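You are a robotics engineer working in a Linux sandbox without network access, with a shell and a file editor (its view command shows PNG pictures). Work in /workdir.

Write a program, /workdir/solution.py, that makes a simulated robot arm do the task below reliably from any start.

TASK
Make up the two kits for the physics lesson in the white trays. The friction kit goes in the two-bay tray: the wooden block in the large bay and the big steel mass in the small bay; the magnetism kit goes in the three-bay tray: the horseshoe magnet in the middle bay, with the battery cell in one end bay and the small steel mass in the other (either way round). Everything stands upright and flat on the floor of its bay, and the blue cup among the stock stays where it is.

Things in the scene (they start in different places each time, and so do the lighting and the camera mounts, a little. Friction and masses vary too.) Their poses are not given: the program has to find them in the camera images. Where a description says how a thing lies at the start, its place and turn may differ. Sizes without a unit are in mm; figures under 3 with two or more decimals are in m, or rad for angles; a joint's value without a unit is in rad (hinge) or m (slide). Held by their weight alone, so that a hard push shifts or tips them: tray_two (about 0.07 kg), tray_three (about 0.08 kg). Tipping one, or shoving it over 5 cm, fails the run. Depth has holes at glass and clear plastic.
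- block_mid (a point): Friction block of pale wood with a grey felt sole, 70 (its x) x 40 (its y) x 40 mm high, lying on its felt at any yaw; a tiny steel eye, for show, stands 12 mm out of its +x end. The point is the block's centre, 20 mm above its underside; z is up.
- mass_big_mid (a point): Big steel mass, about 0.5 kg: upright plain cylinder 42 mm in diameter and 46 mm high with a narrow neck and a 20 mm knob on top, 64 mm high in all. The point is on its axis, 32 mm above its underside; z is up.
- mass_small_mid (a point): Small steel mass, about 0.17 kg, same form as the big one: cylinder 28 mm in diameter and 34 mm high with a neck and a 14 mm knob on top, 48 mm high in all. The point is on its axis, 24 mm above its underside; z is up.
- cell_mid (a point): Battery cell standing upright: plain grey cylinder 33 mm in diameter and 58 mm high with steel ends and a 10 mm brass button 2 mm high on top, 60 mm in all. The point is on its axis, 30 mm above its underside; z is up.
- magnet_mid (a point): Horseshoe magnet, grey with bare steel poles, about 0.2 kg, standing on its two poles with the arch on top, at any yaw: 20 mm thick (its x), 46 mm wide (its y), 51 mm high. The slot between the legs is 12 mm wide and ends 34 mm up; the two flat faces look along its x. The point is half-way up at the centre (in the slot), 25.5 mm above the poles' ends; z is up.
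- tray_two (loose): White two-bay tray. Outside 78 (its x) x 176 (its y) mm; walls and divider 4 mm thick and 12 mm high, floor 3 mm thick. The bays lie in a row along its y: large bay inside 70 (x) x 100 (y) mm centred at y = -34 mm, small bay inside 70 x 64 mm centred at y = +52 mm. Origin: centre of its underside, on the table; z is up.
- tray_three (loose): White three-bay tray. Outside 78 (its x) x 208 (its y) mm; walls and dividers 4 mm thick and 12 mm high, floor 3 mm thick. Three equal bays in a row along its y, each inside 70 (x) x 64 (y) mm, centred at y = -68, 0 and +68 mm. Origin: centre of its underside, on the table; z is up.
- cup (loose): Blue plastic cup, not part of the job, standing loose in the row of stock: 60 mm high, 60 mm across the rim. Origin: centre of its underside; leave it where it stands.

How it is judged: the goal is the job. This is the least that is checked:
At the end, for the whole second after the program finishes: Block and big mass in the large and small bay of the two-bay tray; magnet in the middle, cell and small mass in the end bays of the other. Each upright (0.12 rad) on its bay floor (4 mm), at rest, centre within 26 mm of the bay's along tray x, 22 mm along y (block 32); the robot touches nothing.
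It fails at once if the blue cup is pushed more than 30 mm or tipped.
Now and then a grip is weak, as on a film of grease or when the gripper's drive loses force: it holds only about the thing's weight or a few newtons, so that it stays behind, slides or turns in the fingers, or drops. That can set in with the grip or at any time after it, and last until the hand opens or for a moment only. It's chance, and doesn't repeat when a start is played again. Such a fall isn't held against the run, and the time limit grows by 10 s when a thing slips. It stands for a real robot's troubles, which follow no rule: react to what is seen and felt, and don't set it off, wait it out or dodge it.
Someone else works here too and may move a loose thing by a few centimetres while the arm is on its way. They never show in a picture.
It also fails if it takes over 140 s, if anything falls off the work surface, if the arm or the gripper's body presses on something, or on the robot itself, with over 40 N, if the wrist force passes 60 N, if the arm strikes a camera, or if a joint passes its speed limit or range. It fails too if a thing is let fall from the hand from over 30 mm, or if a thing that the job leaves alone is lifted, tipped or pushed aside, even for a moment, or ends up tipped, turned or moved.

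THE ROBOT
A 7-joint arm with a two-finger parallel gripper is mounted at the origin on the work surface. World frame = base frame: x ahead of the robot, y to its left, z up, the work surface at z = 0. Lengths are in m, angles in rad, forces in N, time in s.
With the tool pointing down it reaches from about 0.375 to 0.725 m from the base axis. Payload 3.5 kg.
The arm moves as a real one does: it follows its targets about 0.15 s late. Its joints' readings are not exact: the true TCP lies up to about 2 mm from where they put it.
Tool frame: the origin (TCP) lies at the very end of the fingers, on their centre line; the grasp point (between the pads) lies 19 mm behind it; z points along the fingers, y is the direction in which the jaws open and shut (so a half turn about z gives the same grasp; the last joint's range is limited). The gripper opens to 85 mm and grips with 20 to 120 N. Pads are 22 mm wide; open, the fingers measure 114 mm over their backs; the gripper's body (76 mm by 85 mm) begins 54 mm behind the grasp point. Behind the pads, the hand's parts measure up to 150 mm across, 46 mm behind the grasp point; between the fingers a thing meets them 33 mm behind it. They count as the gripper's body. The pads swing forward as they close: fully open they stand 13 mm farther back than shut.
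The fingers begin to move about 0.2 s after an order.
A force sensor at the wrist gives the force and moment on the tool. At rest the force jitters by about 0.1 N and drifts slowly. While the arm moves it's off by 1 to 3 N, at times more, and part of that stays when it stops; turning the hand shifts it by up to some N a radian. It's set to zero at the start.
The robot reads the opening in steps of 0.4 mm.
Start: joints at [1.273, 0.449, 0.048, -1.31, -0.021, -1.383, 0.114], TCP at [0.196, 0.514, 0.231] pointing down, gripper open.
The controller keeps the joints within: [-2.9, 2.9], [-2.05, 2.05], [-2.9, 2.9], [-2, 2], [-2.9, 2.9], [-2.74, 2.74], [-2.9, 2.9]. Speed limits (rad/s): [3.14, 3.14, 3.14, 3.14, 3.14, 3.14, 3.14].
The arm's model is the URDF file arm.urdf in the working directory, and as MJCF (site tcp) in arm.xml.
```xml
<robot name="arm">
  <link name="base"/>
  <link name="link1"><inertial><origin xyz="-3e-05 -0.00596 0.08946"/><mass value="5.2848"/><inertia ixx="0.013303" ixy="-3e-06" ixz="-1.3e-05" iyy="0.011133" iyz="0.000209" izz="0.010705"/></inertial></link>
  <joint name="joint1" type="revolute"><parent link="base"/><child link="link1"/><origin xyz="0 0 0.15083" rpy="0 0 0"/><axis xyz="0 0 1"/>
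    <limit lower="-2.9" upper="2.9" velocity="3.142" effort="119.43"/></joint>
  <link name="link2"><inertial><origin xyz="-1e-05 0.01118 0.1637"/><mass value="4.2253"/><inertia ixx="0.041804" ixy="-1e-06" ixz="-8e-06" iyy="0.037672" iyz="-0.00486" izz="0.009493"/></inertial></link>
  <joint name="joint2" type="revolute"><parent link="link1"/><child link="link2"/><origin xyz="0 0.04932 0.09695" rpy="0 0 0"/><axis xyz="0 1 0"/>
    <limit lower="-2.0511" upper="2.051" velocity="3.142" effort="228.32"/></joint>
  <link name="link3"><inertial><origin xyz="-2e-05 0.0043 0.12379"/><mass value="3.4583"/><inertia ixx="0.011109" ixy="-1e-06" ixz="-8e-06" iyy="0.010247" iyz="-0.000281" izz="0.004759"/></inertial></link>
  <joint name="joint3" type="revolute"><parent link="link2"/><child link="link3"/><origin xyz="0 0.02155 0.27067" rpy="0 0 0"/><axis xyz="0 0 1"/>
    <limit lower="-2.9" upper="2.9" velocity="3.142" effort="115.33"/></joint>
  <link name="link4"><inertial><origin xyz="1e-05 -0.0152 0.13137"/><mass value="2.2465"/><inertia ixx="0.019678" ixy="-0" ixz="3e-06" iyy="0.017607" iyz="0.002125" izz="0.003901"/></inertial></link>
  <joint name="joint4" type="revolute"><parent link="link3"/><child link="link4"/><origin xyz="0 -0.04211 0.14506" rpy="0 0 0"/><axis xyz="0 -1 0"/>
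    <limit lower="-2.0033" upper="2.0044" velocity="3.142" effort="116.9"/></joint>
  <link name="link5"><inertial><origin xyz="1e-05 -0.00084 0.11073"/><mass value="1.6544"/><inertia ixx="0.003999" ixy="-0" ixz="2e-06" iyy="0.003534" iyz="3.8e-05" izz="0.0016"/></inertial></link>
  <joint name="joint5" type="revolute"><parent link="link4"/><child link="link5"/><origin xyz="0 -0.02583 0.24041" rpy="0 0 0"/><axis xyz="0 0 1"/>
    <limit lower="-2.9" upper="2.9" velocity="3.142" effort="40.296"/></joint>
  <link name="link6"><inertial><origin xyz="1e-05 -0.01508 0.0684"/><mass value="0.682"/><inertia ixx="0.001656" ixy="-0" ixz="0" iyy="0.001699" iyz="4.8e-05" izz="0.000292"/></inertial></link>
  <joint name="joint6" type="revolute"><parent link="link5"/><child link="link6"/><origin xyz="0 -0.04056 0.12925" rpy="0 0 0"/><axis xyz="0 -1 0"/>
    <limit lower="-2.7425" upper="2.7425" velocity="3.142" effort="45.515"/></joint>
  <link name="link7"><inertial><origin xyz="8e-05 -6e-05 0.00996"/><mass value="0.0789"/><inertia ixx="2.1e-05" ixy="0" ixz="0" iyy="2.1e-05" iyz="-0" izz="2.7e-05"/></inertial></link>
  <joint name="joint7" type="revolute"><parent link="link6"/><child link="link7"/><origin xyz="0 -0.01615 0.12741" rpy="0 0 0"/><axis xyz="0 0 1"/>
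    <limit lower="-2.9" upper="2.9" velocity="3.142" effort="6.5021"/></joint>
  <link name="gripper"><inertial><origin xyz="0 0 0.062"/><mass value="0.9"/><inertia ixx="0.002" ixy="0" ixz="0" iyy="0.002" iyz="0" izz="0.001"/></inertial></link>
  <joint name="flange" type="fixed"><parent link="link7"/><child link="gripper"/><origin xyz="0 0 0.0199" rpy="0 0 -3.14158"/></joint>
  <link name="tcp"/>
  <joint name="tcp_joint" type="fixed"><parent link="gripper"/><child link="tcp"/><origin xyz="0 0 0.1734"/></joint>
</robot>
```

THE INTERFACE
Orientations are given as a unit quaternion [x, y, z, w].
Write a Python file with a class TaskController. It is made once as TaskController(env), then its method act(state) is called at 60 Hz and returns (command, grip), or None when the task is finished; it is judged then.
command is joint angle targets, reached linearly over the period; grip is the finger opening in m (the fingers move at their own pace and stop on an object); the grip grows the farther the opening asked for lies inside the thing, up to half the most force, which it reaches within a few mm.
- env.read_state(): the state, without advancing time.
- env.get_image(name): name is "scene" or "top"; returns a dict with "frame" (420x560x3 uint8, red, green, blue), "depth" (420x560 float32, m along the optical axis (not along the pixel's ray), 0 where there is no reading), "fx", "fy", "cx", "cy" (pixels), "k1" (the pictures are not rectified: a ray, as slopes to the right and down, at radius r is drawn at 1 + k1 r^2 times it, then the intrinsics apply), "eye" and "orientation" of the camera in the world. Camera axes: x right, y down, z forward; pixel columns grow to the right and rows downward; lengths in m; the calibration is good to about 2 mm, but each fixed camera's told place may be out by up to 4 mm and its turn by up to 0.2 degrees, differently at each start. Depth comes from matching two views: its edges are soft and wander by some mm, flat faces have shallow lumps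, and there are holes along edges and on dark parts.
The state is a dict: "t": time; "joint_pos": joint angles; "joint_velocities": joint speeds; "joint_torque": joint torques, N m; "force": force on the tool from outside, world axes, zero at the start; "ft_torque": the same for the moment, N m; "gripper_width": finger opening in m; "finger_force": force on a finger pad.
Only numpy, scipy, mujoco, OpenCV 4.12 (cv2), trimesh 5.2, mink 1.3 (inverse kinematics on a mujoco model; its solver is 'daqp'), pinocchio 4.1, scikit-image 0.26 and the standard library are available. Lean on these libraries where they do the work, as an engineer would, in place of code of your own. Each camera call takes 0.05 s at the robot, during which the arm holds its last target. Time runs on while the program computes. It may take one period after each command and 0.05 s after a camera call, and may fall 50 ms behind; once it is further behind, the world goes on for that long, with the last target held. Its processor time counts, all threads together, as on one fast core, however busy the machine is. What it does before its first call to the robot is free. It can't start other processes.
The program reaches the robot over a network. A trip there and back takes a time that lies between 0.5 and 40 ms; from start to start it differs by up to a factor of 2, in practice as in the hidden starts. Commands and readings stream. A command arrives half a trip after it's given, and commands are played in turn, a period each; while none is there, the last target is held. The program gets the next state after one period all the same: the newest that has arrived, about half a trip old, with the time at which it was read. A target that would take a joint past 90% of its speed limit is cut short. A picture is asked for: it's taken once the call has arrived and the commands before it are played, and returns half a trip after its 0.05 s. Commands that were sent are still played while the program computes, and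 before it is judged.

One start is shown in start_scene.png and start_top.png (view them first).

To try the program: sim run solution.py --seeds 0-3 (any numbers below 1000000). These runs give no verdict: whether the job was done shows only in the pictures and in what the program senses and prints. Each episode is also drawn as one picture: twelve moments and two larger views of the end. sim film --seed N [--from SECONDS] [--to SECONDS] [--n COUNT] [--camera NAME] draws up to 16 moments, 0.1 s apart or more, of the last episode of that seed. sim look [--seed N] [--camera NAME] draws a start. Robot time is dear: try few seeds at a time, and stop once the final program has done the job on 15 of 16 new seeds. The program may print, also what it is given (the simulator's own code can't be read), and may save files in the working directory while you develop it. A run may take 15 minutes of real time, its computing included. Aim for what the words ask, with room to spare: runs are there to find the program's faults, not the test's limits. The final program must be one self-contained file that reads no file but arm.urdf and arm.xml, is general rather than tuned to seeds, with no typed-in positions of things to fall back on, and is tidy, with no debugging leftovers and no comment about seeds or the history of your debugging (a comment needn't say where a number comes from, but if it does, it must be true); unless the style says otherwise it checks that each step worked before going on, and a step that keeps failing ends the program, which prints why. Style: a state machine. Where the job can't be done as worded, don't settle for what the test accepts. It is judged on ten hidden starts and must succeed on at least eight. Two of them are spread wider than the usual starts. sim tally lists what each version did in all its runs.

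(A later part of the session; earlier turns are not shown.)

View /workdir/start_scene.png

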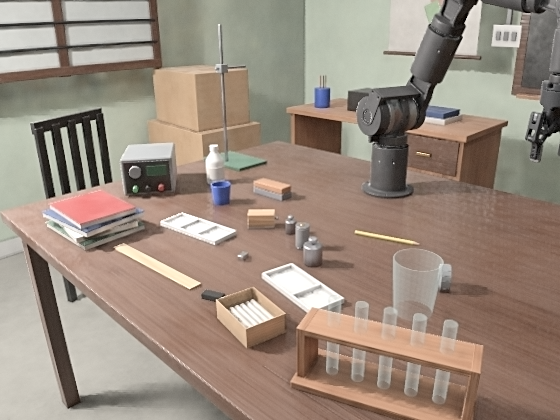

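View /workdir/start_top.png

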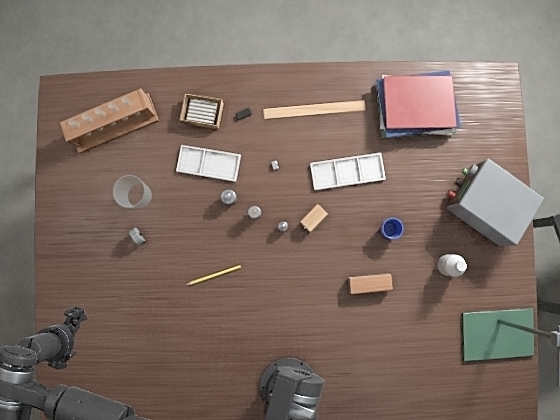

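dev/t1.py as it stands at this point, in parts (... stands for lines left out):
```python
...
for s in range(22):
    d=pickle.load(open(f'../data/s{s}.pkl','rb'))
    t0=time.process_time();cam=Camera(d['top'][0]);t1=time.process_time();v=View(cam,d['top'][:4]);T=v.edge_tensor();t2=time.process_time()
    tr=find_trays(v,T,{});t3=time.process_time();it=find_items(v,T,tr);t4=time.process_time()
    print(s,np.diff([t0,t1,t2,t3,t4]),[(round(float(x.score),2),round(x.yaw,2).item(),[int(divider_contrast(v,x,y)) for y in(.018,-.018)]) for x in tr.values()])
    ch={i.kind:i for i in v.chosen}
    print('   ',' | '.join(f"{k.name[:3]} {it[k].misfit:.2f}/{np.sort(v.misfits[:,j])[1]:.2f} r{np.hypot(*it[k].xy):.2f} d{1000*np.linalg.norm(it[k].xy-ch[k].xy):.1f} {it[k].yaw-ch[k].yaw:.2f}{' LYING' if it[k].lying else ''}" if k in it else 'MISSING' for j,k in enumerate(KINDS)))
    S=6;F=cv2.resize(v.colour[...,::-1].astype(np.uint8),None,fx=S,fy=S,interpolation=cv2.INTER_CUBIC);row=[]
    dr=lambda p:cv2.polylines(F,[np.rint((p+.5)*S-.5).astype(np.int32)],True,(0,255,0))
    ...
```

```bash
cd /workdir/dev; python - <<'E'
s=open('p1.py').read()
a=s.index('def snap_to_edges');b=s.index('# ---------------------------------------------------------------- finding the trays')
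s=s[:a]+'''def snap_to_edges(camera, tensor, thing, outlines, z, max_turn):
    """Shifts a thing by a few pixels, and turns it, to put its outlines on edges in the picture.

    Returns the moved thing and the mean strength of the edges under its outlines.
    """
    for max_shift, count, turn_count in ((3.0, 11, 9), (0.5, 5, 7)):
        steps = np.linspace(-max_shift, max_shift, count)
        shifts = np.dstack(np.meshgrid(steps, steps)).reshape(-1, 2)
        best = (-1.0, None, None)
        for turn in np.unique(np.linspace(-max_turn, max_turn, turn_count)):
            traced = [trace(p) for p in outlines(replace(thing, yaw=thing.yaw + turn))]
            points, normals = (np.vstack(a) for a in zip(*traced))
            weights = np.column_stack([normals[:, 0] ** 2, normals.prod(axis=1), normals[:, 1] ** 2])
            energy = np.einsum("spk,pk->sp", sample(tensor, shifts[:, None] + points), weights.astype(np.float32))
            score = np.sqrt(np.sqrt(np.maximum(energy, 0))).mean(axis=1)
            if score.max() > best[0]:
                best = (score.max(), shifts[score.argmax()], turn)
        strength, shift, turn = best
        xy = camera.on_plane(camera.project(at_height(thing.xy, z)) + shift, z)
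        thing = replace(thing, xy=xy, yaw=thing.yaw + turn)
        max_turn /= 5
    return thing, strength


'''+s[b:]
a=s.index('def whiteness');b=s.index('# ---------------------------------------------------------------- finding the items')
s=s[:a]+'''def whiteness(view):
    """In plan view: +1 on low white things, -1 on other low things, 0 where the surface is hidden."""
    pixels = grid_pixels(view.camera, TRAY_WALL)
    low = view.valid & ~grow(despeckle(view.height > 0.022), 1)
    seen = (sample(low, pixels) > 0.9) & (GRID_RADIUS < 0.85)
    pale, warmth = sample(view.pale, pixels), sample(view.warmth, pixels)
    table, white = np.percentile(pale[seen], [50, 99])
    bright = np.clip((pale - table) / (white - table) / 0.6, 0, 1)
    neutral = np.clip(1.5 - 1.5 * warmth / np.median(warmth[seen]), 0, 1)
    return np.where(seen, 2 * bright * neutral - 1, 0).astype(np.float32)


def tray_candidates(name, white, allowed, yaws):
    """The best few places for a white rectangle of the tray's size with no white around it."""
    pad = 32
    rows, cols = ndimage.find_objects(allowed.astype(int))[0]
    window = np.pad(white, pad)[rows.start:rows.stop + 2 * pad, cols.start:cols.stop + 2 * pad]
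    offsets = np.dstack(np.mgrid[-pad:pad + 1, -pad:pad + 1]) * CELL_SIZE
    scores = []
    for yaw in yaws:
        tray = Tray(name, np.zeros(2), yaw)
        inside = tray.covers(offsets)
        around = tray.covers(offsets, 0.010) & ~inside
        template = 0.6 * inside / inside.sum() - 0.4 * around / around.sum()
        scores.append(cv2.matchTemplate(window, template.astype(np.float32), cv2.TM_CCORR))
    places, best = GRID[rows, cols], np.where(allowed[rows, cols], np.max(scores, axis=0), 0)
    while best.max() > 0.4:
        cell = np.unravel_index(best.argmax(), best.shape)
        yield Tray(name, places[cell], yaws[np.argmax([score[cell] for score in scores])]), best[cell]
        best[np.linalg.norm(places - places[cell], axis=2) < TRAY_WIDTH] = 0


def divider_contrast(view, tray, y):
    across, along = np.meshgrid(np.linspace(-0.028, 0.028, 15), np.linspace(y - 0.009, y + 0.009, 13))
    points = tray.to_world(np.dstack([across, along, np.full(along.shape, 0.008)]))
    return np.ptp(np.median(sample(view.pale, view.camera.project(points)), axis=1))


def find_trays(view, tensor, known):
    """Both trays, or none; known ones are sought near their last places and keep their directions."""
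    def outlines(t):
        return [view.camera.project(t.rim())]

    white, options = whiteness(view), []
    for name in TRAY_LENGTH:
        if known:
            allowed = np.linalg.norm(GRID - known[name].xy, axis=2) < 0.09
            yaws = known[name].yaw + np.linspace(-0.72, 0.72, 19)
        else:
            allowed = (GRID_RADIUS > 0.33) & (GRID_RADIUS < 0.80)
            yaws = np.linspace(-np.pi / 2, np.pi / 2, 40, endpoint=False)
        options.append([])
        for tray, match in itertools.islice(tray_candidates(name, white, allowed, yaws), 3):
            tray, strength = snap_to_edges(view.camera, tensor, tray, outlines, TRAY_WALL, 0.07)
            tray.score = (match, strength)  #DBG
            options[-1].append((match * strength, tray))
    pairs = [(a[0] + b[0], a[1], b[1]) for a, b in itertools.product(*options)
             if not a[1].covers(b[1].xy, 0.03)]
    if not pairs:
        return {}
    _, three, two = max(pairs, key=lambda pair: pair[0])
    if not known and divider_contrast(view, two, -DIVIDER_Y) > divider_contrast(view, two, DIVIDER_Y):
        two.yaw += np.pi
    return {three.name: three, two.name: two}


'''+s[b:]
a=s.index('ITEM_TOP = ')
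s=s[:a]+'''ITEM_TOP = 0.078        # nothing of the stock is higher
MAX_MISFIT = 0.40


def expected_heights(camera, item, window):
    """What the depth camera would show of the item in a window of the picture."""
    rows, cols = window
    points = item.to_world(item.kind.surface)
    u, v = np.rint(camera.project(points) - [cols.start, rows.start]).astype(int).T
    heights = np.full((rows.stop - rows.start, cols.stop - cols.start), item.floor, np.float32)
    inside = (u >= 0) & (v >= 0) & (u < heights.shape[1]) & (v < heights.shape[0])
    np.maximum.at(heights, (v[inside], u[inside]), points[inside, 2].astype(np.float32))
    shrunk = cv2.erode(heights, cv2.getStructuringElement(cv2.MORPH_CROSS, (3, 3)))
    return cv2.GaussianBlur((heights + shrunk) / 2, (0, 0), 1.0)


def moments(weights):
    """The centre of a blob, in pixels, and the direction of its long axis."""
    m = cv2.moments(np.maximum(weights, 0).astype(np.float32))
    angle = 0.5 * np.arctan2(2 * m["mu11"], m["mu20"] - m["mu02"])
    return np.array([m["m10"], m["m01"]]) / max(m["m00"], 1e-9), np.array([np.cos(angle), np.sin(angle)])


def find_blobs(view):
    """Labels the things of about the stock's height within the arm's reach, but for the cup."""
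    radius = np.linalg.norm(view.points[..., :2], axis=2)
    raised = despeckle((view.smooth > 0.014) & (radius > 0.3) & (radius < 0.8) & (view.points[..., 0] > GRID_X[0]))
    raised &= ~grow(despeckle(view.smooth > ITEM_TOP), 3) & ~grow(despeckle(view.blue), 2)
    inset = cv2.distanceTransform(raised.astype(np.uint8), cv2.DIST_L2, 5)
    labels, count = np.zeros(raised.shape, int), 0
    patches = ndimage.label(raised)[0]
    for index, window in enumerate(ndimage.find_objects(patches), 1):
        patch = patches[window] == index
        peaks = h_maxima(np.pad(inset[window] * patch, 1), 1.5)[1:-1, 1:-1]
        markers, found = ndimage.label(grow(peaks, 2) & patch)
        parts = watershed(-inset[window], markers, mask=patch)
        labels[window] += np.where(parts > 0, parts + count, 0)
        count += found
    return labels


def snap_item(view, tensor, item):
    def outlines(i):
        project = view.camera.project
        body = hull(project(i.to_world(i.kind.parts[0])))
        if i.lying:
            return [body] + [project(i.to_world(line)) for line in i.kind.lying_marks]
        if i.kind.rim is None:
            return [body]
        return [body] + 3 * [project(i.to_world(i.kind.rim))]

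    max_turn = 0.0 if item.kind.jaw_turn is None and not item.lying else 0.3
    return snap_to_edges(view.camera, tensor, item, outlines, item.kind.height / 2, max_turn)


def explain_blob(view, tensor, blob, window, trays):
    """For each kind of item that could be the blob, the pose that best explains heights and edges."""
    camera, seen = view.camera, view.smooth[window]
    corner = np.array([window[1].start, window[0].start])
    counts = view.valid[window] & (grow(blob, 1) | ~grow(despeckle((seen > 0.014) & ~blob), 2))
    top = np.percentile(seen[blob], 85)
    centre, axis = moments((seen - 0.012) * blob)
    xy = camera.on_plane(centre + corner, top)
    direction = camera.on_plane(centre + corner + axis, top) - xy
    yaw = np.arctan2(direction[1], direction[0])
    floor = TRAY_FLOOR if any(t.covers(xy) for t in trays.values()) else 0.0
    warm = np.median(view.warmth[window][blob & (seen >= 0.8 * top)]) > 0.055

    poses = [Item(kind, xy, yaw + (np.pi / 2 if kind is MAGNET else 0), floor) for kind in KINDS]
    poses += [Item(kind, xy, yaw + turn, floor, lying=True) for kind in KINDS for turn in kind.lying_turns]
    fits = []
    for item in poses:
        if abs(item.top() - top) > 0.02:
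            continue
        drawn = moments(expected_heights(camera, item, window) - 0.012)[0]
        item.xy = 2 * xy - camera.on_plane(drawn + corner, top)
        expected = expected_heights(camera, item, window)
        region = counts & ((expected > 0.008) | grow(blob, 1))
        item.misfit = np.sqrt(np.mean((expected - seen)[region] ** 2)) / top
        item.misfit += 0.1 * (warm != (item.kind is BLOCK)) + 0.03 * item.lying
        if item.misfit < MAX_MISFIT:
            fits.append(item)
    least = min((item.misfit for item in fits), default=0)
    snapped = [snap_item(view, tensor, item) for item in fits if item.misfit < least + 0.15]
    for item, strength in snapped:
        item.misfit += 0.6 * (1 - strength / max(s for _, s in snapped))
    return {item.kind: item for item, _ in sorted(snapped, key=lambda fit: -fit[0].misfit)}


def find_items(view, tensor, trays, left_at):
    """One blob for each kind, where one fits; left_at tells where the hand has left an item."""
    labels, blobs = find_blobs(view), []
    for index, window in enumerate(ndimage.find_objects(labels), 1):
        window = tuple(slice(max(s.start - 8, 0), min(s.stop + 8, n)) for s, n in zip(window, labels.shape))
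        blob = labels[window] == index
        if 25 <= blob.sum() <= 620:
            blobs.append(explain_blob(view, tensor, blob, window, trays))
    misfits = np.full((len(blobs), len(KINDS)), MAX_MISFIT)
    for row, fits in zip(misfits, blobs):
        for kind, item in fits.items():
            expected_here = kind in left_at and np.linalg.norm(item.xy - left_at[kind]) < 0.012
            row[KINDS.index(kind)] = min(item.misfit - 0.15 * expected_here, MAX_MISFIT)
    view.misfits = misfits  #DBG
    return {KINDS[k]: blobs[b][KINDS[k]] for b, k in zip(*linear_sum_assignment(misfits))
            if misfits[b, k] < MAX_MISFIT}


# ---------------------------------------------------------------- obstacles

ARM_ABOVE = 0.22        # while it looks, the arm is the only thing in reach that is higher


def glass_heights(top, side):
    """Clear things, from the holes they leave in the depth from above, less what the side view sees past."""
    heights = np.zeros(GRID.shape[:2], np.float32)
    holes = despeckle(~top.valid) & ~grow(despeckle(top.height > ARM_ABOVE), 8)
    holes = ndimage.binary_fill_holes(grow(holes, 1)) & ~grow(~ndimage.binary_fill_holes(grow(holes, 1)), 1)
    near = sample(grow(holes, 16), grid_pixels(top.camera, 0.08)) > 0.5
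    if not near.any():
        return heights
    side_depth = np.where(side.valid, side.depth, 0)
    cells, found = GRID[near], np.zeros(near.sum(), np.float32)
    for z in np.arange(0.01, 0.17, 0.01):
        points = np.column_stack([cells, np.full(len(cells), z)])[None]
        in_hole = sample(holes, top.camera.project(points)) > 0.5
        distance = (points - side.camera.eye) @ side.camera.rot[:, 2]
        seen_past = sample(side_depth, side.camera.project(points)) > distance + 0.01
        found[(in_hole & ~seen_past)[0]] = z + 0.005
    heights[near] = found
    return heights


def clutter_heights(top, side, items):
    """The height of everything but the items and the arm, in plan view."""
    skip = grow(despeckle(top.height > ARM_ABOVE), 6).astype(np.uint8)
    own = np.zeros_like(skip)
    for item in items.values():
        outline = hull(top.camera.project(item.to_world(np.vstack(item.kind.parts))))
        cv2.fillConvexPoly(own, np.rint(outline).astype(np.int32), 1)
    points = top.points[despeckle(top.smooth > 0.009) & top.valid & (skip == 0) & ~grow(own, 3)]
    points = points[(points[:, 0] > GRID_X[0]) & (np.abs(points[:, 1]) < GRID_Y[-1])]
    heights = glass_heights(top, side)
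    np.maximum.at(heights, grid_index(points[:, :2]), points[:, 2])
    cup = sample(despeckle(top.blue), grid_pixels(top.camera, CUP_HEIGHT)) > 0.5
    heights[cup] = np.maximum(heights[cup], CUP_HEIGHT)
    return cv2.morphologyEx(heights, cv2.MORPH_CLOSE, np.ones((3, 3), np.uint8))


class Obstacles:
    """Distances, level by level, to the clutter and to the given items."""
    STEP = 0.005

    def __init__(self, clutter, items):
        self.heights = clutter.copy()
        for item in items:
            points = item.to_world(item.kind.surface)
            np.maximum.at(self.heights, grid_index(points[:, :2]), points[:, 2].astype(np.float32))
        levels = np.arange(0, ARM_ABOVE + 0.02, self.STEP)
        free = (self.heights < np.maximum(levels, 0.0151)[:, None, None]).astype(np.uint8)
        self.distance = np.array([cv2.distanceTransform(f, cv2.DIST_L2, 5) for f in free])
        self.distance = (np.minimum(self.distance, 100) - 0.5) * CELL_SIZE

    def clearance(self, points):
        """The least sideways distance from a set of points to what stands about as high or higher."""
        cells = (points[..., :2] - GRID[0, 0]) / CELL_SIZE
        index = [np.floor((points[..., 2] - 0.003) / self.STEP), cells[..., 0], cells[..., 1]]
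        return ndimage.map_coordinates(self.distance, index, order=1, mode="nearest").min(axis=-1)


# ---------------------------------------------------------------- the hand

MAX_OPENING = 0.085


def hand_rotation(pose):
    """A pose is (x, y, z, yaw, pitch, roll); with no pitch or roll the hand points straight down."""
    return Rotation.from_euler("ZYX", pose[..., 3:] + [0, 0, np.pi]).as_matrix()


def to_world(pose, points):
    """Points in the tool frame, for one pose or for each of many."""
    return points @ np.swapaxes(hand_rotation(pose), -1, -2) + pose[..., None, :3]


@functools.cache
def hand_points(opening):
    """Points on the outside of the hand, in the tool frame."""
    half = opening / 2
    back = 0.0572 - np.sqrt(0.0575 ** 2 - (half - 0.0057) ** 2)     # the pads swing back as they open
    knuckle = max(half + 0.032, 0.069)
    sections = [(back, 0.011, half + 0.0145), (back + 0.018, 0.011, half + 0.0145),
                (back + 0.033, 0.014, half + 0.018), (back + 0.044, 0.020, half + 0.032),
                (0.075, 0.020, knuckle), (0.100, 0.020, knuckle)]
    points = [np.column_stack([trace(rectangle(2 * x, 2 * y, 0)[:, :2] / 0.008)[0] * 0.008]) for _, x, y in sections]
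    points = [np.column_stack([p, np.full(len(p), -h)]) for p, (h, _, _) in zip(points, sections)]
    points += [rectangle(2 * x, 2 * y, -h) for h, x, y in sections]
    points += [circle(0.043, -h) for h in (0.073, 0.110, 0.150)] + [circle(0.055, -0.175)]
    return np.vstack(points)
'''
s=s.replace("import os\n","import functools\nimport itertools\nimport os\n")
s=s.replace('''        self.height = np.where(self.valid, self.points[..., 2], np.float32(0))
''','''        self.height = np.where(self.valid, self.points[..., 2], np.float32(0))
        self.smooth = cv2.GaussianBlur(self.height, (0, 0), 0.8)
''')
a=s.index('@dataclass(frozen');b=s.index('TRAY_WIDTH, TRAY_WALL')
s=s[:a]+'''@dataclass(eq=False)
class Kind:
    """A kind of item. Its frame has the origin at the centre of the underside."""
    name: str
    parts: tuple                # convex point sets, the main body first
    width: float                # between the jaws
    length: float               # along the pads
    height: float
    grip_z: float               # the finger tips' height over the underside
    jaw_turn: float = None      # the jaws' direction, from the item's x; None if it is round
    rim: np.ndarray = None      # the outline of the body's flat top
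    lying_turns: tuple = ()     # where its top may point when it lies, from its long axis as seen
    lying_marks: tuple = ()     # outlines that show where its top points when it lies

    def __post_init__(self):
        meshes = [trimesh.convex.convex_hull(part) for part in self.parts]
        points = np.vstack([mesh.sample(12000) for mesh in meshes])
        self.surface = points[np.unique(np.rint(points / 0.002), axis=0, return_index=True)[1]]


def side_patch(x, width, bottom, top):
    return np.array([[x, i * width / 2, z] for i, z in ((1, bottom), (1, top), (-1, top), (-1, bottom))])


def steel_mass(name, diameter, shoulder, knob, height, grip_z):
    return Kind(name, (cylinder(diameter, 0, shoulder), cylinder(knob, shoulder, height)),
                diameter, diameter, height, grip_z, rim=circle(diameter / 2, shoulder),
                lying_turns=(0, np.pi), lying_marks=(side_patch(0, knob, shoulder, height),))


BLOCK = Kind("block", (np.vstack([rectangle(0.070, 0.040, 0), rectangle(0.070, 0.040, 0.040)]),),
             0.040, 0.070, 0.040, 0.016, jaw_turn=np.pi / 2, rim=rectangle(0.070, 0.040, 0.040))
BIG_MASS = steel_mass("big mass", 0.042, 0.046, 0.020, 0.064, 0.019)
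SMALL_MASS = steel_mass("small mass", 0.028, 0.034, 0.014, 0.048, 0.016)
CELL = Kind("cell", (cylinder(0.033, 0, 0.058),), 0.033, 0.033, 0.060, 0.017,
            rim=circle(0.0165, 0.058), lying_turns=(0,))
MAGNET = Kind("magnet", (horseshoe(),), 0.020, 0.046, 0.051, 0.016, jaw_turn=0.0,
              lying_turns=tuple(np.arange(8) * np.pi / 4), lying_marks=(side_patch(-0.010, 0.012, 0, 0.034),))
KINDS = (BLOCK, BIG_MASS, SMALL_MASS, CELL, MAGNET)

CUP_HEIGHT = 0.060
'''+s[b:]
s=s.replace('''        return points @ turn_z(self.yaw).T + at_height(self.xy, self.floor)
''','''        return points @ turn_z(self.yaw).T + at_height(self.xy, self.floor)

    def top(self):
        return self.floor + (self.kind.width if self.lying else self.kind.height)
''')
open('p1.py','w').write(s)
t=open('t1.py').read()
t=t.replace("find_items(v,T,tr)","find_items(v,T,tr,{})").replace("round(float(x.score),2)","np.round(x.score,2)").replace("    ch={i.kind:i for i in v.chosen}\n","""    sv=View(Camera(d['scene'][0]),d['scene'][:2]);t0=time.process_time();H=clutter_heights(v,sv,it);t1=time.process_time();cl={}
    for k,i in it.items():
        o=Obstacles(H,[j for j in it.values() if j is not i])
        ys=np.arange(0,np.pi,.13) if k.jaw_turn is None else np.array([i.yaw+k.jaw_turn+np.pi/2])
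        P=np.array([[*i.xy,k.grip_z,y,0,0] for y in ys])
        cl[k]=[int(1000*o.clearance(to_world(P,hand_points(k.width+g))).max()) for g in(.03,.016)]
    print('   ',t1-t0,(time.process_time()-t1)/5,list(cl.values()))
    Hs.append(cv2.applyColorMap(np.clip(Obstacles(H,it.values()).heights[::-1,::-1]/.18*255,0,255).astype(np.uint8),cv2.COLORMAP_TURBO))
""").replace(" d{1000*np.linalg.norm(it[k].xy-ch[k].xy):.1f} {it[k].yaw-ch[k].yaw:.2f}","").replace("tiles=[]","tiles=[];Hs=[]")
t+="cv2.imwrite('h.png',cv2.resize(np.vstack([np.hstack([Hs[i] for i in r]) for r in((0,9),(11,16),(20,21))]),None,fx=2.5,fy=2.5,interpolation=0))\n"
open('t1.py','w').write(t)
E
OMP_NUM_THREADS=1 OPENBLAS_NUM_THREADS=1 python t1.py
cat >> r.py <<'E'
print()
for q3 in(-1,-.7,-.4,.4,.7,1):
  o=[]
  for z,sg in((.017,1),(.1,-1)):
    r=minimize(lambda q:sg*np.hypot(*fk(q)[0][:2]),[0,.6,q3,-1.4,0,-1.1,0],bounds=[(0,0),(-2,2),(q3,q3),(-1.97,-.3),(-2,2),(-2.7,2.7),(0,0)],constraints={'type':'eq','fun':lambda q:[fk(q)[0][2]-z,*fk(q)[1][:2,2]]})
    o+=[round(abs(r.fun),3),r.x.round(2)]
  print(q3,*o)
E
python r.py | tail -6
```

View /workdir/dev/m.png

View /workdir/dev/h.png

```text
import 2.7218557420000002
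0 [0.274 0.124 0.342 0.428] [(array([ 0.75, 10.6 ], dtype=float32), 0.02, [0, 50]), (array([ 0.87, 11.37], dtype=float32), 0.09, [77, 0])]
    0.11015334799999987 0.21977359859999995 [[38, 38], [28, 23], [68, 68], [61, 65], [23, 29]]
    blo 0.11/0.40 r0.50 | big 0.14/0.29 r0.49 | sma 0.10/0.32 r0.49 | cel 0.11/0.27 r0.61 | mag 0.14/0.29 r0.44
1 [0.063 0.022 0.307 0.512] [(array([ 0.82, 10.47], dtype=float32), 0.05, [11, 6]), (array([ 0.81, 10.89], dtype=float32), 0.01, [29, 1])]
    0.10832980899999978 0.10634244860000006 [[47, 47], [9, 16], [53, 53], [87, 87], [97, 98]]
    blo 0.12/0.40 r0.57 | big 0.17/0.34 r0.52 | sma 0.09/0.40 r0.47 | cel 0.11/0.28 r0.56 | mag 0.13/0.37 r0.58
2 [0.059 0.024 0.275 0.473] [(array([ 0.88, 10.75], dtype=float32), 0.07, [6, 60]), (array([ 0.85, 11.1 ], dtype=float32), -0.15, [85, 0])]
    0.10905053599999981 0.056914353599999856 [[111, 113], [48, 54], [90, 95], [71, 72], [89, 89]]
    blo 0.15/0.40 r0.54 | big 0.13/0.37 r0.50 | sma 0.15/0.40 r0.43 | cel 0.14/0.20 r0.62 | mag 0.14/0.26 r0.49
3 [0.059 0.023 0.262 0.468] [(array([ 0.88, 10.93], dtype=float32), 0.06, [6, 65]), (array([ 0.82, 11.09], dtype=float32), -0.21, [102, 1])]
    0.09368494199999944 0.08509054960000029 [[53, 47], [37, 36], [59, 59], [42, 42], [43, 44]]
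    blo 0.18/0.40 r0.58 | big 0.11/0.39 r0.51 | sma 0.13/0.37 r0.55 | cel 0.11/0.27 r0.47 | mag 0.12/0.23 r0.44
4 [0.061 0.025 0.255 0.523] [(array([ 0.85, 10.99], dtype=float32), 0.21, [4, 65]), (array([ 0.86, 10.88], dtype=float32), 0.07, [83, 1])]
    0.0932327389999994 0.05648739880000022 [[113, 113], [61, 63], [20, 20], [75, 75], [60, 60]]
    blo 0.16/0.40 r0.57 | big 0.10/0.40 r0.48 | sma 0.12/0.37 r0.43 | cel 0.19/0.23 r0.64 | mag 0.11/0.29 r0.48
5 [0.067 0.023 0.288 0.52 ] [(array([ 0.86, 11.53], dtype=float32), -0.15, [7, 46]), (array([ 0.86, 11.65], dtype=float32), 0.1, [67, 1])]
    0.09660882100000023 0.09071132599999991 [[82, 82], [78, 80], [54, 48], [93, 93], [68, 69]]
    blo 0.11/0.40 r0.49 | big 0.12/0.36 r0.44 | sma 0.11/0.40 r0.53 | cel 0.08/0.32 r0.56 | mag 0.12/0.25 r0.67
6 [0.07  0.041 0.307 0.391] [(array([ 0.83, 10.42], dtype=float32), 0.24, [7, 64]), (array([ 0.81, 10.51], dtype=float32), -0.04, [68, 0])]
    0.08967997699999941 0.05602790219999996 [[164, 164], [32, 32], [29, 31], [39, 39], [3, 3]]
    blo 0.13/0.40 r0.61 | big 0.11/0.33 r0.58 | sma 0.09/0.32 r0.47 | cel 0.18/0.26 r0.57 | mag 0.11/0.22 r0.47
7 [0.073 0.023 0.29  0.538] [(array([ 0.82, 10.72], dtype=float32), -0.15, [0, 70]), (array([ 0.86, 11.35], dtype=float32), -0.12, [76, 0])]
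    0.09397340900000017 0.06192211819999969 [[96, 96], [10, 10], [75, 72], [59, 59], [66, 68]]
    blo 0.14/0.40 r0.58 | big 0.12/0.36 r0.56 | sma 0.14/0.36 r0.49 | cel 0.15/0.21 r0.52 | mag 0.12/0.35 r0.48
8 [0.05  0.022 0.25  0.561] [(array([ 0.79, 11.24], dtype=float32), -0.21, [9, 76]), (array([ 0.88, 11.  ], dtype=float32), 0.06, [67, 2])]
    0.0930450460000003 0.052255409200000005 [[54, 54], [95, 94], [25, 17], [74, 74], [64, 58]]
    blo 0.15/0.24 r0.55 | big 0.09/0.37 r0.57 | sma 0.09/0.40 r0.45 | cel 0.13/0.23 r0.53 | mag 0.10/0.24 r0.46
9 [0.066 0.025 0.31  0.609] [(array([ 0.9, 11.5], dtype=float32), -0.16, [8, 54]), (array([ 0.87, 11.49], dtype=float32), -0.07, [83, 1])]
    0.10810518399999935 0.053511923399999974 [[109, 112], [45, 49], [103, 103], [18, 18], [61, 61]]
    blo 0.16/0.40 r0.53 | big 0.15/0.31 r0.52 | sma 0.11/0.37 r0.45 | cel 0.13/0.24 r0.54 | mag 0.11/0.36 r0.46
10 [0.073 0.028 0.281 0.367] [(array([ 0.81, 11.15], dtype=float32), -0.12, [5, 82]), (array([ 0.87, 10.8 ], dtype=float32), -0.17, [71, 1])]
    0.0926613990000007 0.053885840199999535 [[11, 17], [28, 28], [35, 35], [66, 69], [94, 94]]
    blo 0.11/0.40 r0.49 | big 0.09/0.36 r0.55 | sma 0.11/0.32 r0.49 | cel 0.18/0.23 r0.53 | mag 0.09/0.23 r0.58
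11 [0.055 0.019 0.282 0.387] [(array([ 0.77, 10.88], dtype=float32), -0.04, [8, 74]), (array([ 0.83, 11.44], dtype=float32), -0.01, [75, 1])]
    0.0967375920000002 0.05706737479999972 [[6, 6], [98, 99], [83, 83], [50, 57], [54, 54]]
    blo 0.18/0.40 r0.55 | big 0.11/0.39 r0.50 | sma 0.09/0.40 r0.64 | cel 0.10/0.28 r0.52 | mag 0.14/0.36 r0.54
12 [0.058 0.022 0.258 0.315] [(array([ 0.84, 11.13], dtype=float32), -0.19, [8, 44]), (array([ 0.85, 10.87], dtype=float32), 0.14, [41, 1])]
    0.10525100999999992 0.05703399120000015 [[54, 56], [111, 113], [123, 117], [89, 89], [7, 13]]
    blo 0.12/0.40 r0.56 | big 0.15/0.29 r0.50 | sma 0.21/0.40 r0.47 | cel 0.10/0.23 r0.62 | mag 0.12/0.26 r0.42
13 [0.061 0.024 0.222 0.557] [(array([ 0.84, 10.3 ], dtype=float32), -0.23, [8, 37]), (array([ 0.84, 10.54], dtype=float32), 0.02, [50, 0])]
    0.08931109299999918 0.04991877840000001 [[62, 62], [72, 72], [42, 42], [57, 64], [37, 37]]
    blo 0.14/0.40 r0.62 | big 0.07/0.37 r0.51 | sma 0.09/0.40 r0.60 | cel 0.11/0.29 r0.59 | mag 0.12/0.33 r0.44
14 [0.06  0.021 0.271 0.345] [(array([ 0.86, 11.05], dtype=float32), 0.13, [5, 40]), (array([ 0.85, 11.58], dtype=float32), 0.24, [72, 1])]
    0.0891927619999997 0.05272535739999995 [[92, 92], [45, 50], [44, 44], [42, 39], [88, 88]]
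    blo 0.16/0.40 r0.54 | big 0.10/0.35 r0.45 | sma 0.09/0.36 r0.62 | cel 0.20/0.29 r0.46 | mag 0.08/0.27 r0.50
15 [0.055 0.021 0.228 0.415] [(array([ 0.86, 10.61], dtype=float32), -0.07, [6, 25]), (array([ 0.82, 10.32], dtype=float32), -0.12, [50, 0])]
    0.08003399000000044 0.04745735199999999 [[57, 57], [43, 43], [87, 88], [89, 86], [-2, -2]]
    blo 0.14/0.40 r0.56 | big 0.11/0.40 r0.50 | sma 0.10/0.13 r0.58 | cel 0.16/0.29 r0.45 | mag 0.23/0.28 r0.71 LYING
16 [0.051 0.021 0.26  0.603] [(array([ 0.87, 11.54], dtype=float32), -0.18, [9, 36]), (array([ 0.86, 11.34], dtype=float32), -0.21, [63, 0])]
    0.06796271300000001 0.045332300799999815 [[-2, -2], [66, 66], [75, 77], [68, 68], [55, 49]]
    blo 0.14/0.40 r0.52 | big 0.10/0.30 r0.47 | sma 0.22/0.39 r0.47 | cel 0.10/0.28 r0.65 | mag 0.09/0.23 r0.60
17 [0.053 0.02  0.22  0.9  ] [(array([0.8 , 9.94], dtype=float32), 0.08, [5, 69]), (array([0.85, 9.87], dtype=float32), -0.08, [62, 0])]
    0.08612852699999962 0.047717945599999465 [[95, 95], [49, 49], [34, 35], [56, 58], [28, 28]]
    blo 0.14/0.40 r0.46 | big 0.17/0.37 r0.65 | sma 0.14/0.37 r0.56 | cel 0.15/0.18 r0.49 | mag 0.13/0.26 r0.56
18 [0.058 0.026 0.244 0.546] [(array([ 0.89, 11.35], dtype=float32), -0.09, [8, 62]), (array([ 0.88, 11.36], dtype=float32), -0.06, [76, 0])]
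    0.10065699399999772 0.06342221299999977 [[89, 89], [59, 63], [51, 51], [81, 81], [96, 97]]
    blo 0.13/0.21 r0.56 | big 0.09/0.38 r0.57 | sma 0.11/0.40 r0.60 | cel 0.11/0.30 r0.49 | mag 0.12/0.32 r0.44
19 [0.06  0.027 0.226 0.432] [(array([ 0.8 , 10.83], dtype=float32), 0.02, [6, 75]), (array([ 0.83, 10.39], dtype=float32), 0.03, [62, 1])]
    0.10703771500000414 0.056717711000000295 [[96, 96], [51, 52], [27, 23], [46, 40], [113, 113]]
    blo 0.16/0.40 r0.49 | big 0.08/0.37 r0.55 | sma 0.10/0.36 r0.53 | cel 0.12/0.28 r0.58 | mag 0.15/0.24 r0.50
20 [0.065 0.022 0.27  0.485] [(array([ 0.84, 11.08], dtype=float32), 0.1, [9, 60]), (array([ 0.88, 11.41], dtype=float32), -0.17, [80, 0])]
    0.10329918299999719 0.054151613800000574 [[121, 123], [67, 67], [105, 106], [42, 48], [26, 26]]
    blo 0.14/0.40 r0.50 | big 0.13/0.35 r0.55 | sma 0.10/0.39 r0.50 | cel 0.10/0.35 r0.51 | mag 0.12/0.23 r0.60
21 [0.063 0.023 0.272 0.538] [(array([ 0.76, 10.33], dtype=float32), 0.03, [5, 64]), (array([ 0.85, 10.27], dtype=float32), 0.14, [52, 1])]
    0.1117309779999971 0.05767985740000085 [[-2, -2], [33, 33], [116, 116], [117, 120], [11, 4]]
    blo 0.18/0.40 r0.65 | big 0.09/0.33 r0.45 | sma 0.17/0.32 r0.53 | cel 0.10/0.39 r0.53 | mag 0.16/0.29 r0.47
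-1 0.344 [ 0.    0.83 -1.   -1.97  0.93 -0.89  0.  ] 0.744 [ 0.    1.34 -1.   -0.3   0.96 -1.63  0.  ]
-0.7 0.367 [ 0.    0.64 -0.7  -1.97  0.6  -0.75  0.  ] 0.747 [ 0.    1.29 -0.7  -0.3   0.67 -1.62  0.  ]
-0.4 0.393 [ 0.    0.53 -0.4  -1.97  0.31 -0.7   0.  ] 0.752 [ 0.    1.25 -0.4  -0.3   0.38 -1.61  0.  ]
0.4 0.465 [ 0.    0.47  0.4  -1.97 -0.26 -0.75  0.  ] 0.766 [ 0.    1.18  0.4  -0.3  -0.37 -1.68  0.  ]
0.7 0.489 [ 0.    0.51  0.7  -1.97 -0.44 -0.82  0.  ] 0.772 [ 0.    1.18  0.7  -0.3  -0.65 -1.72  0.  ]
1 0.51 [ 0.    0.6   1.   -1.97 -0.63 -0.93  0.  ] 0.776 [ 0.    1.2   1.   -0.3  -0.93 -1.77  0.  ]
```

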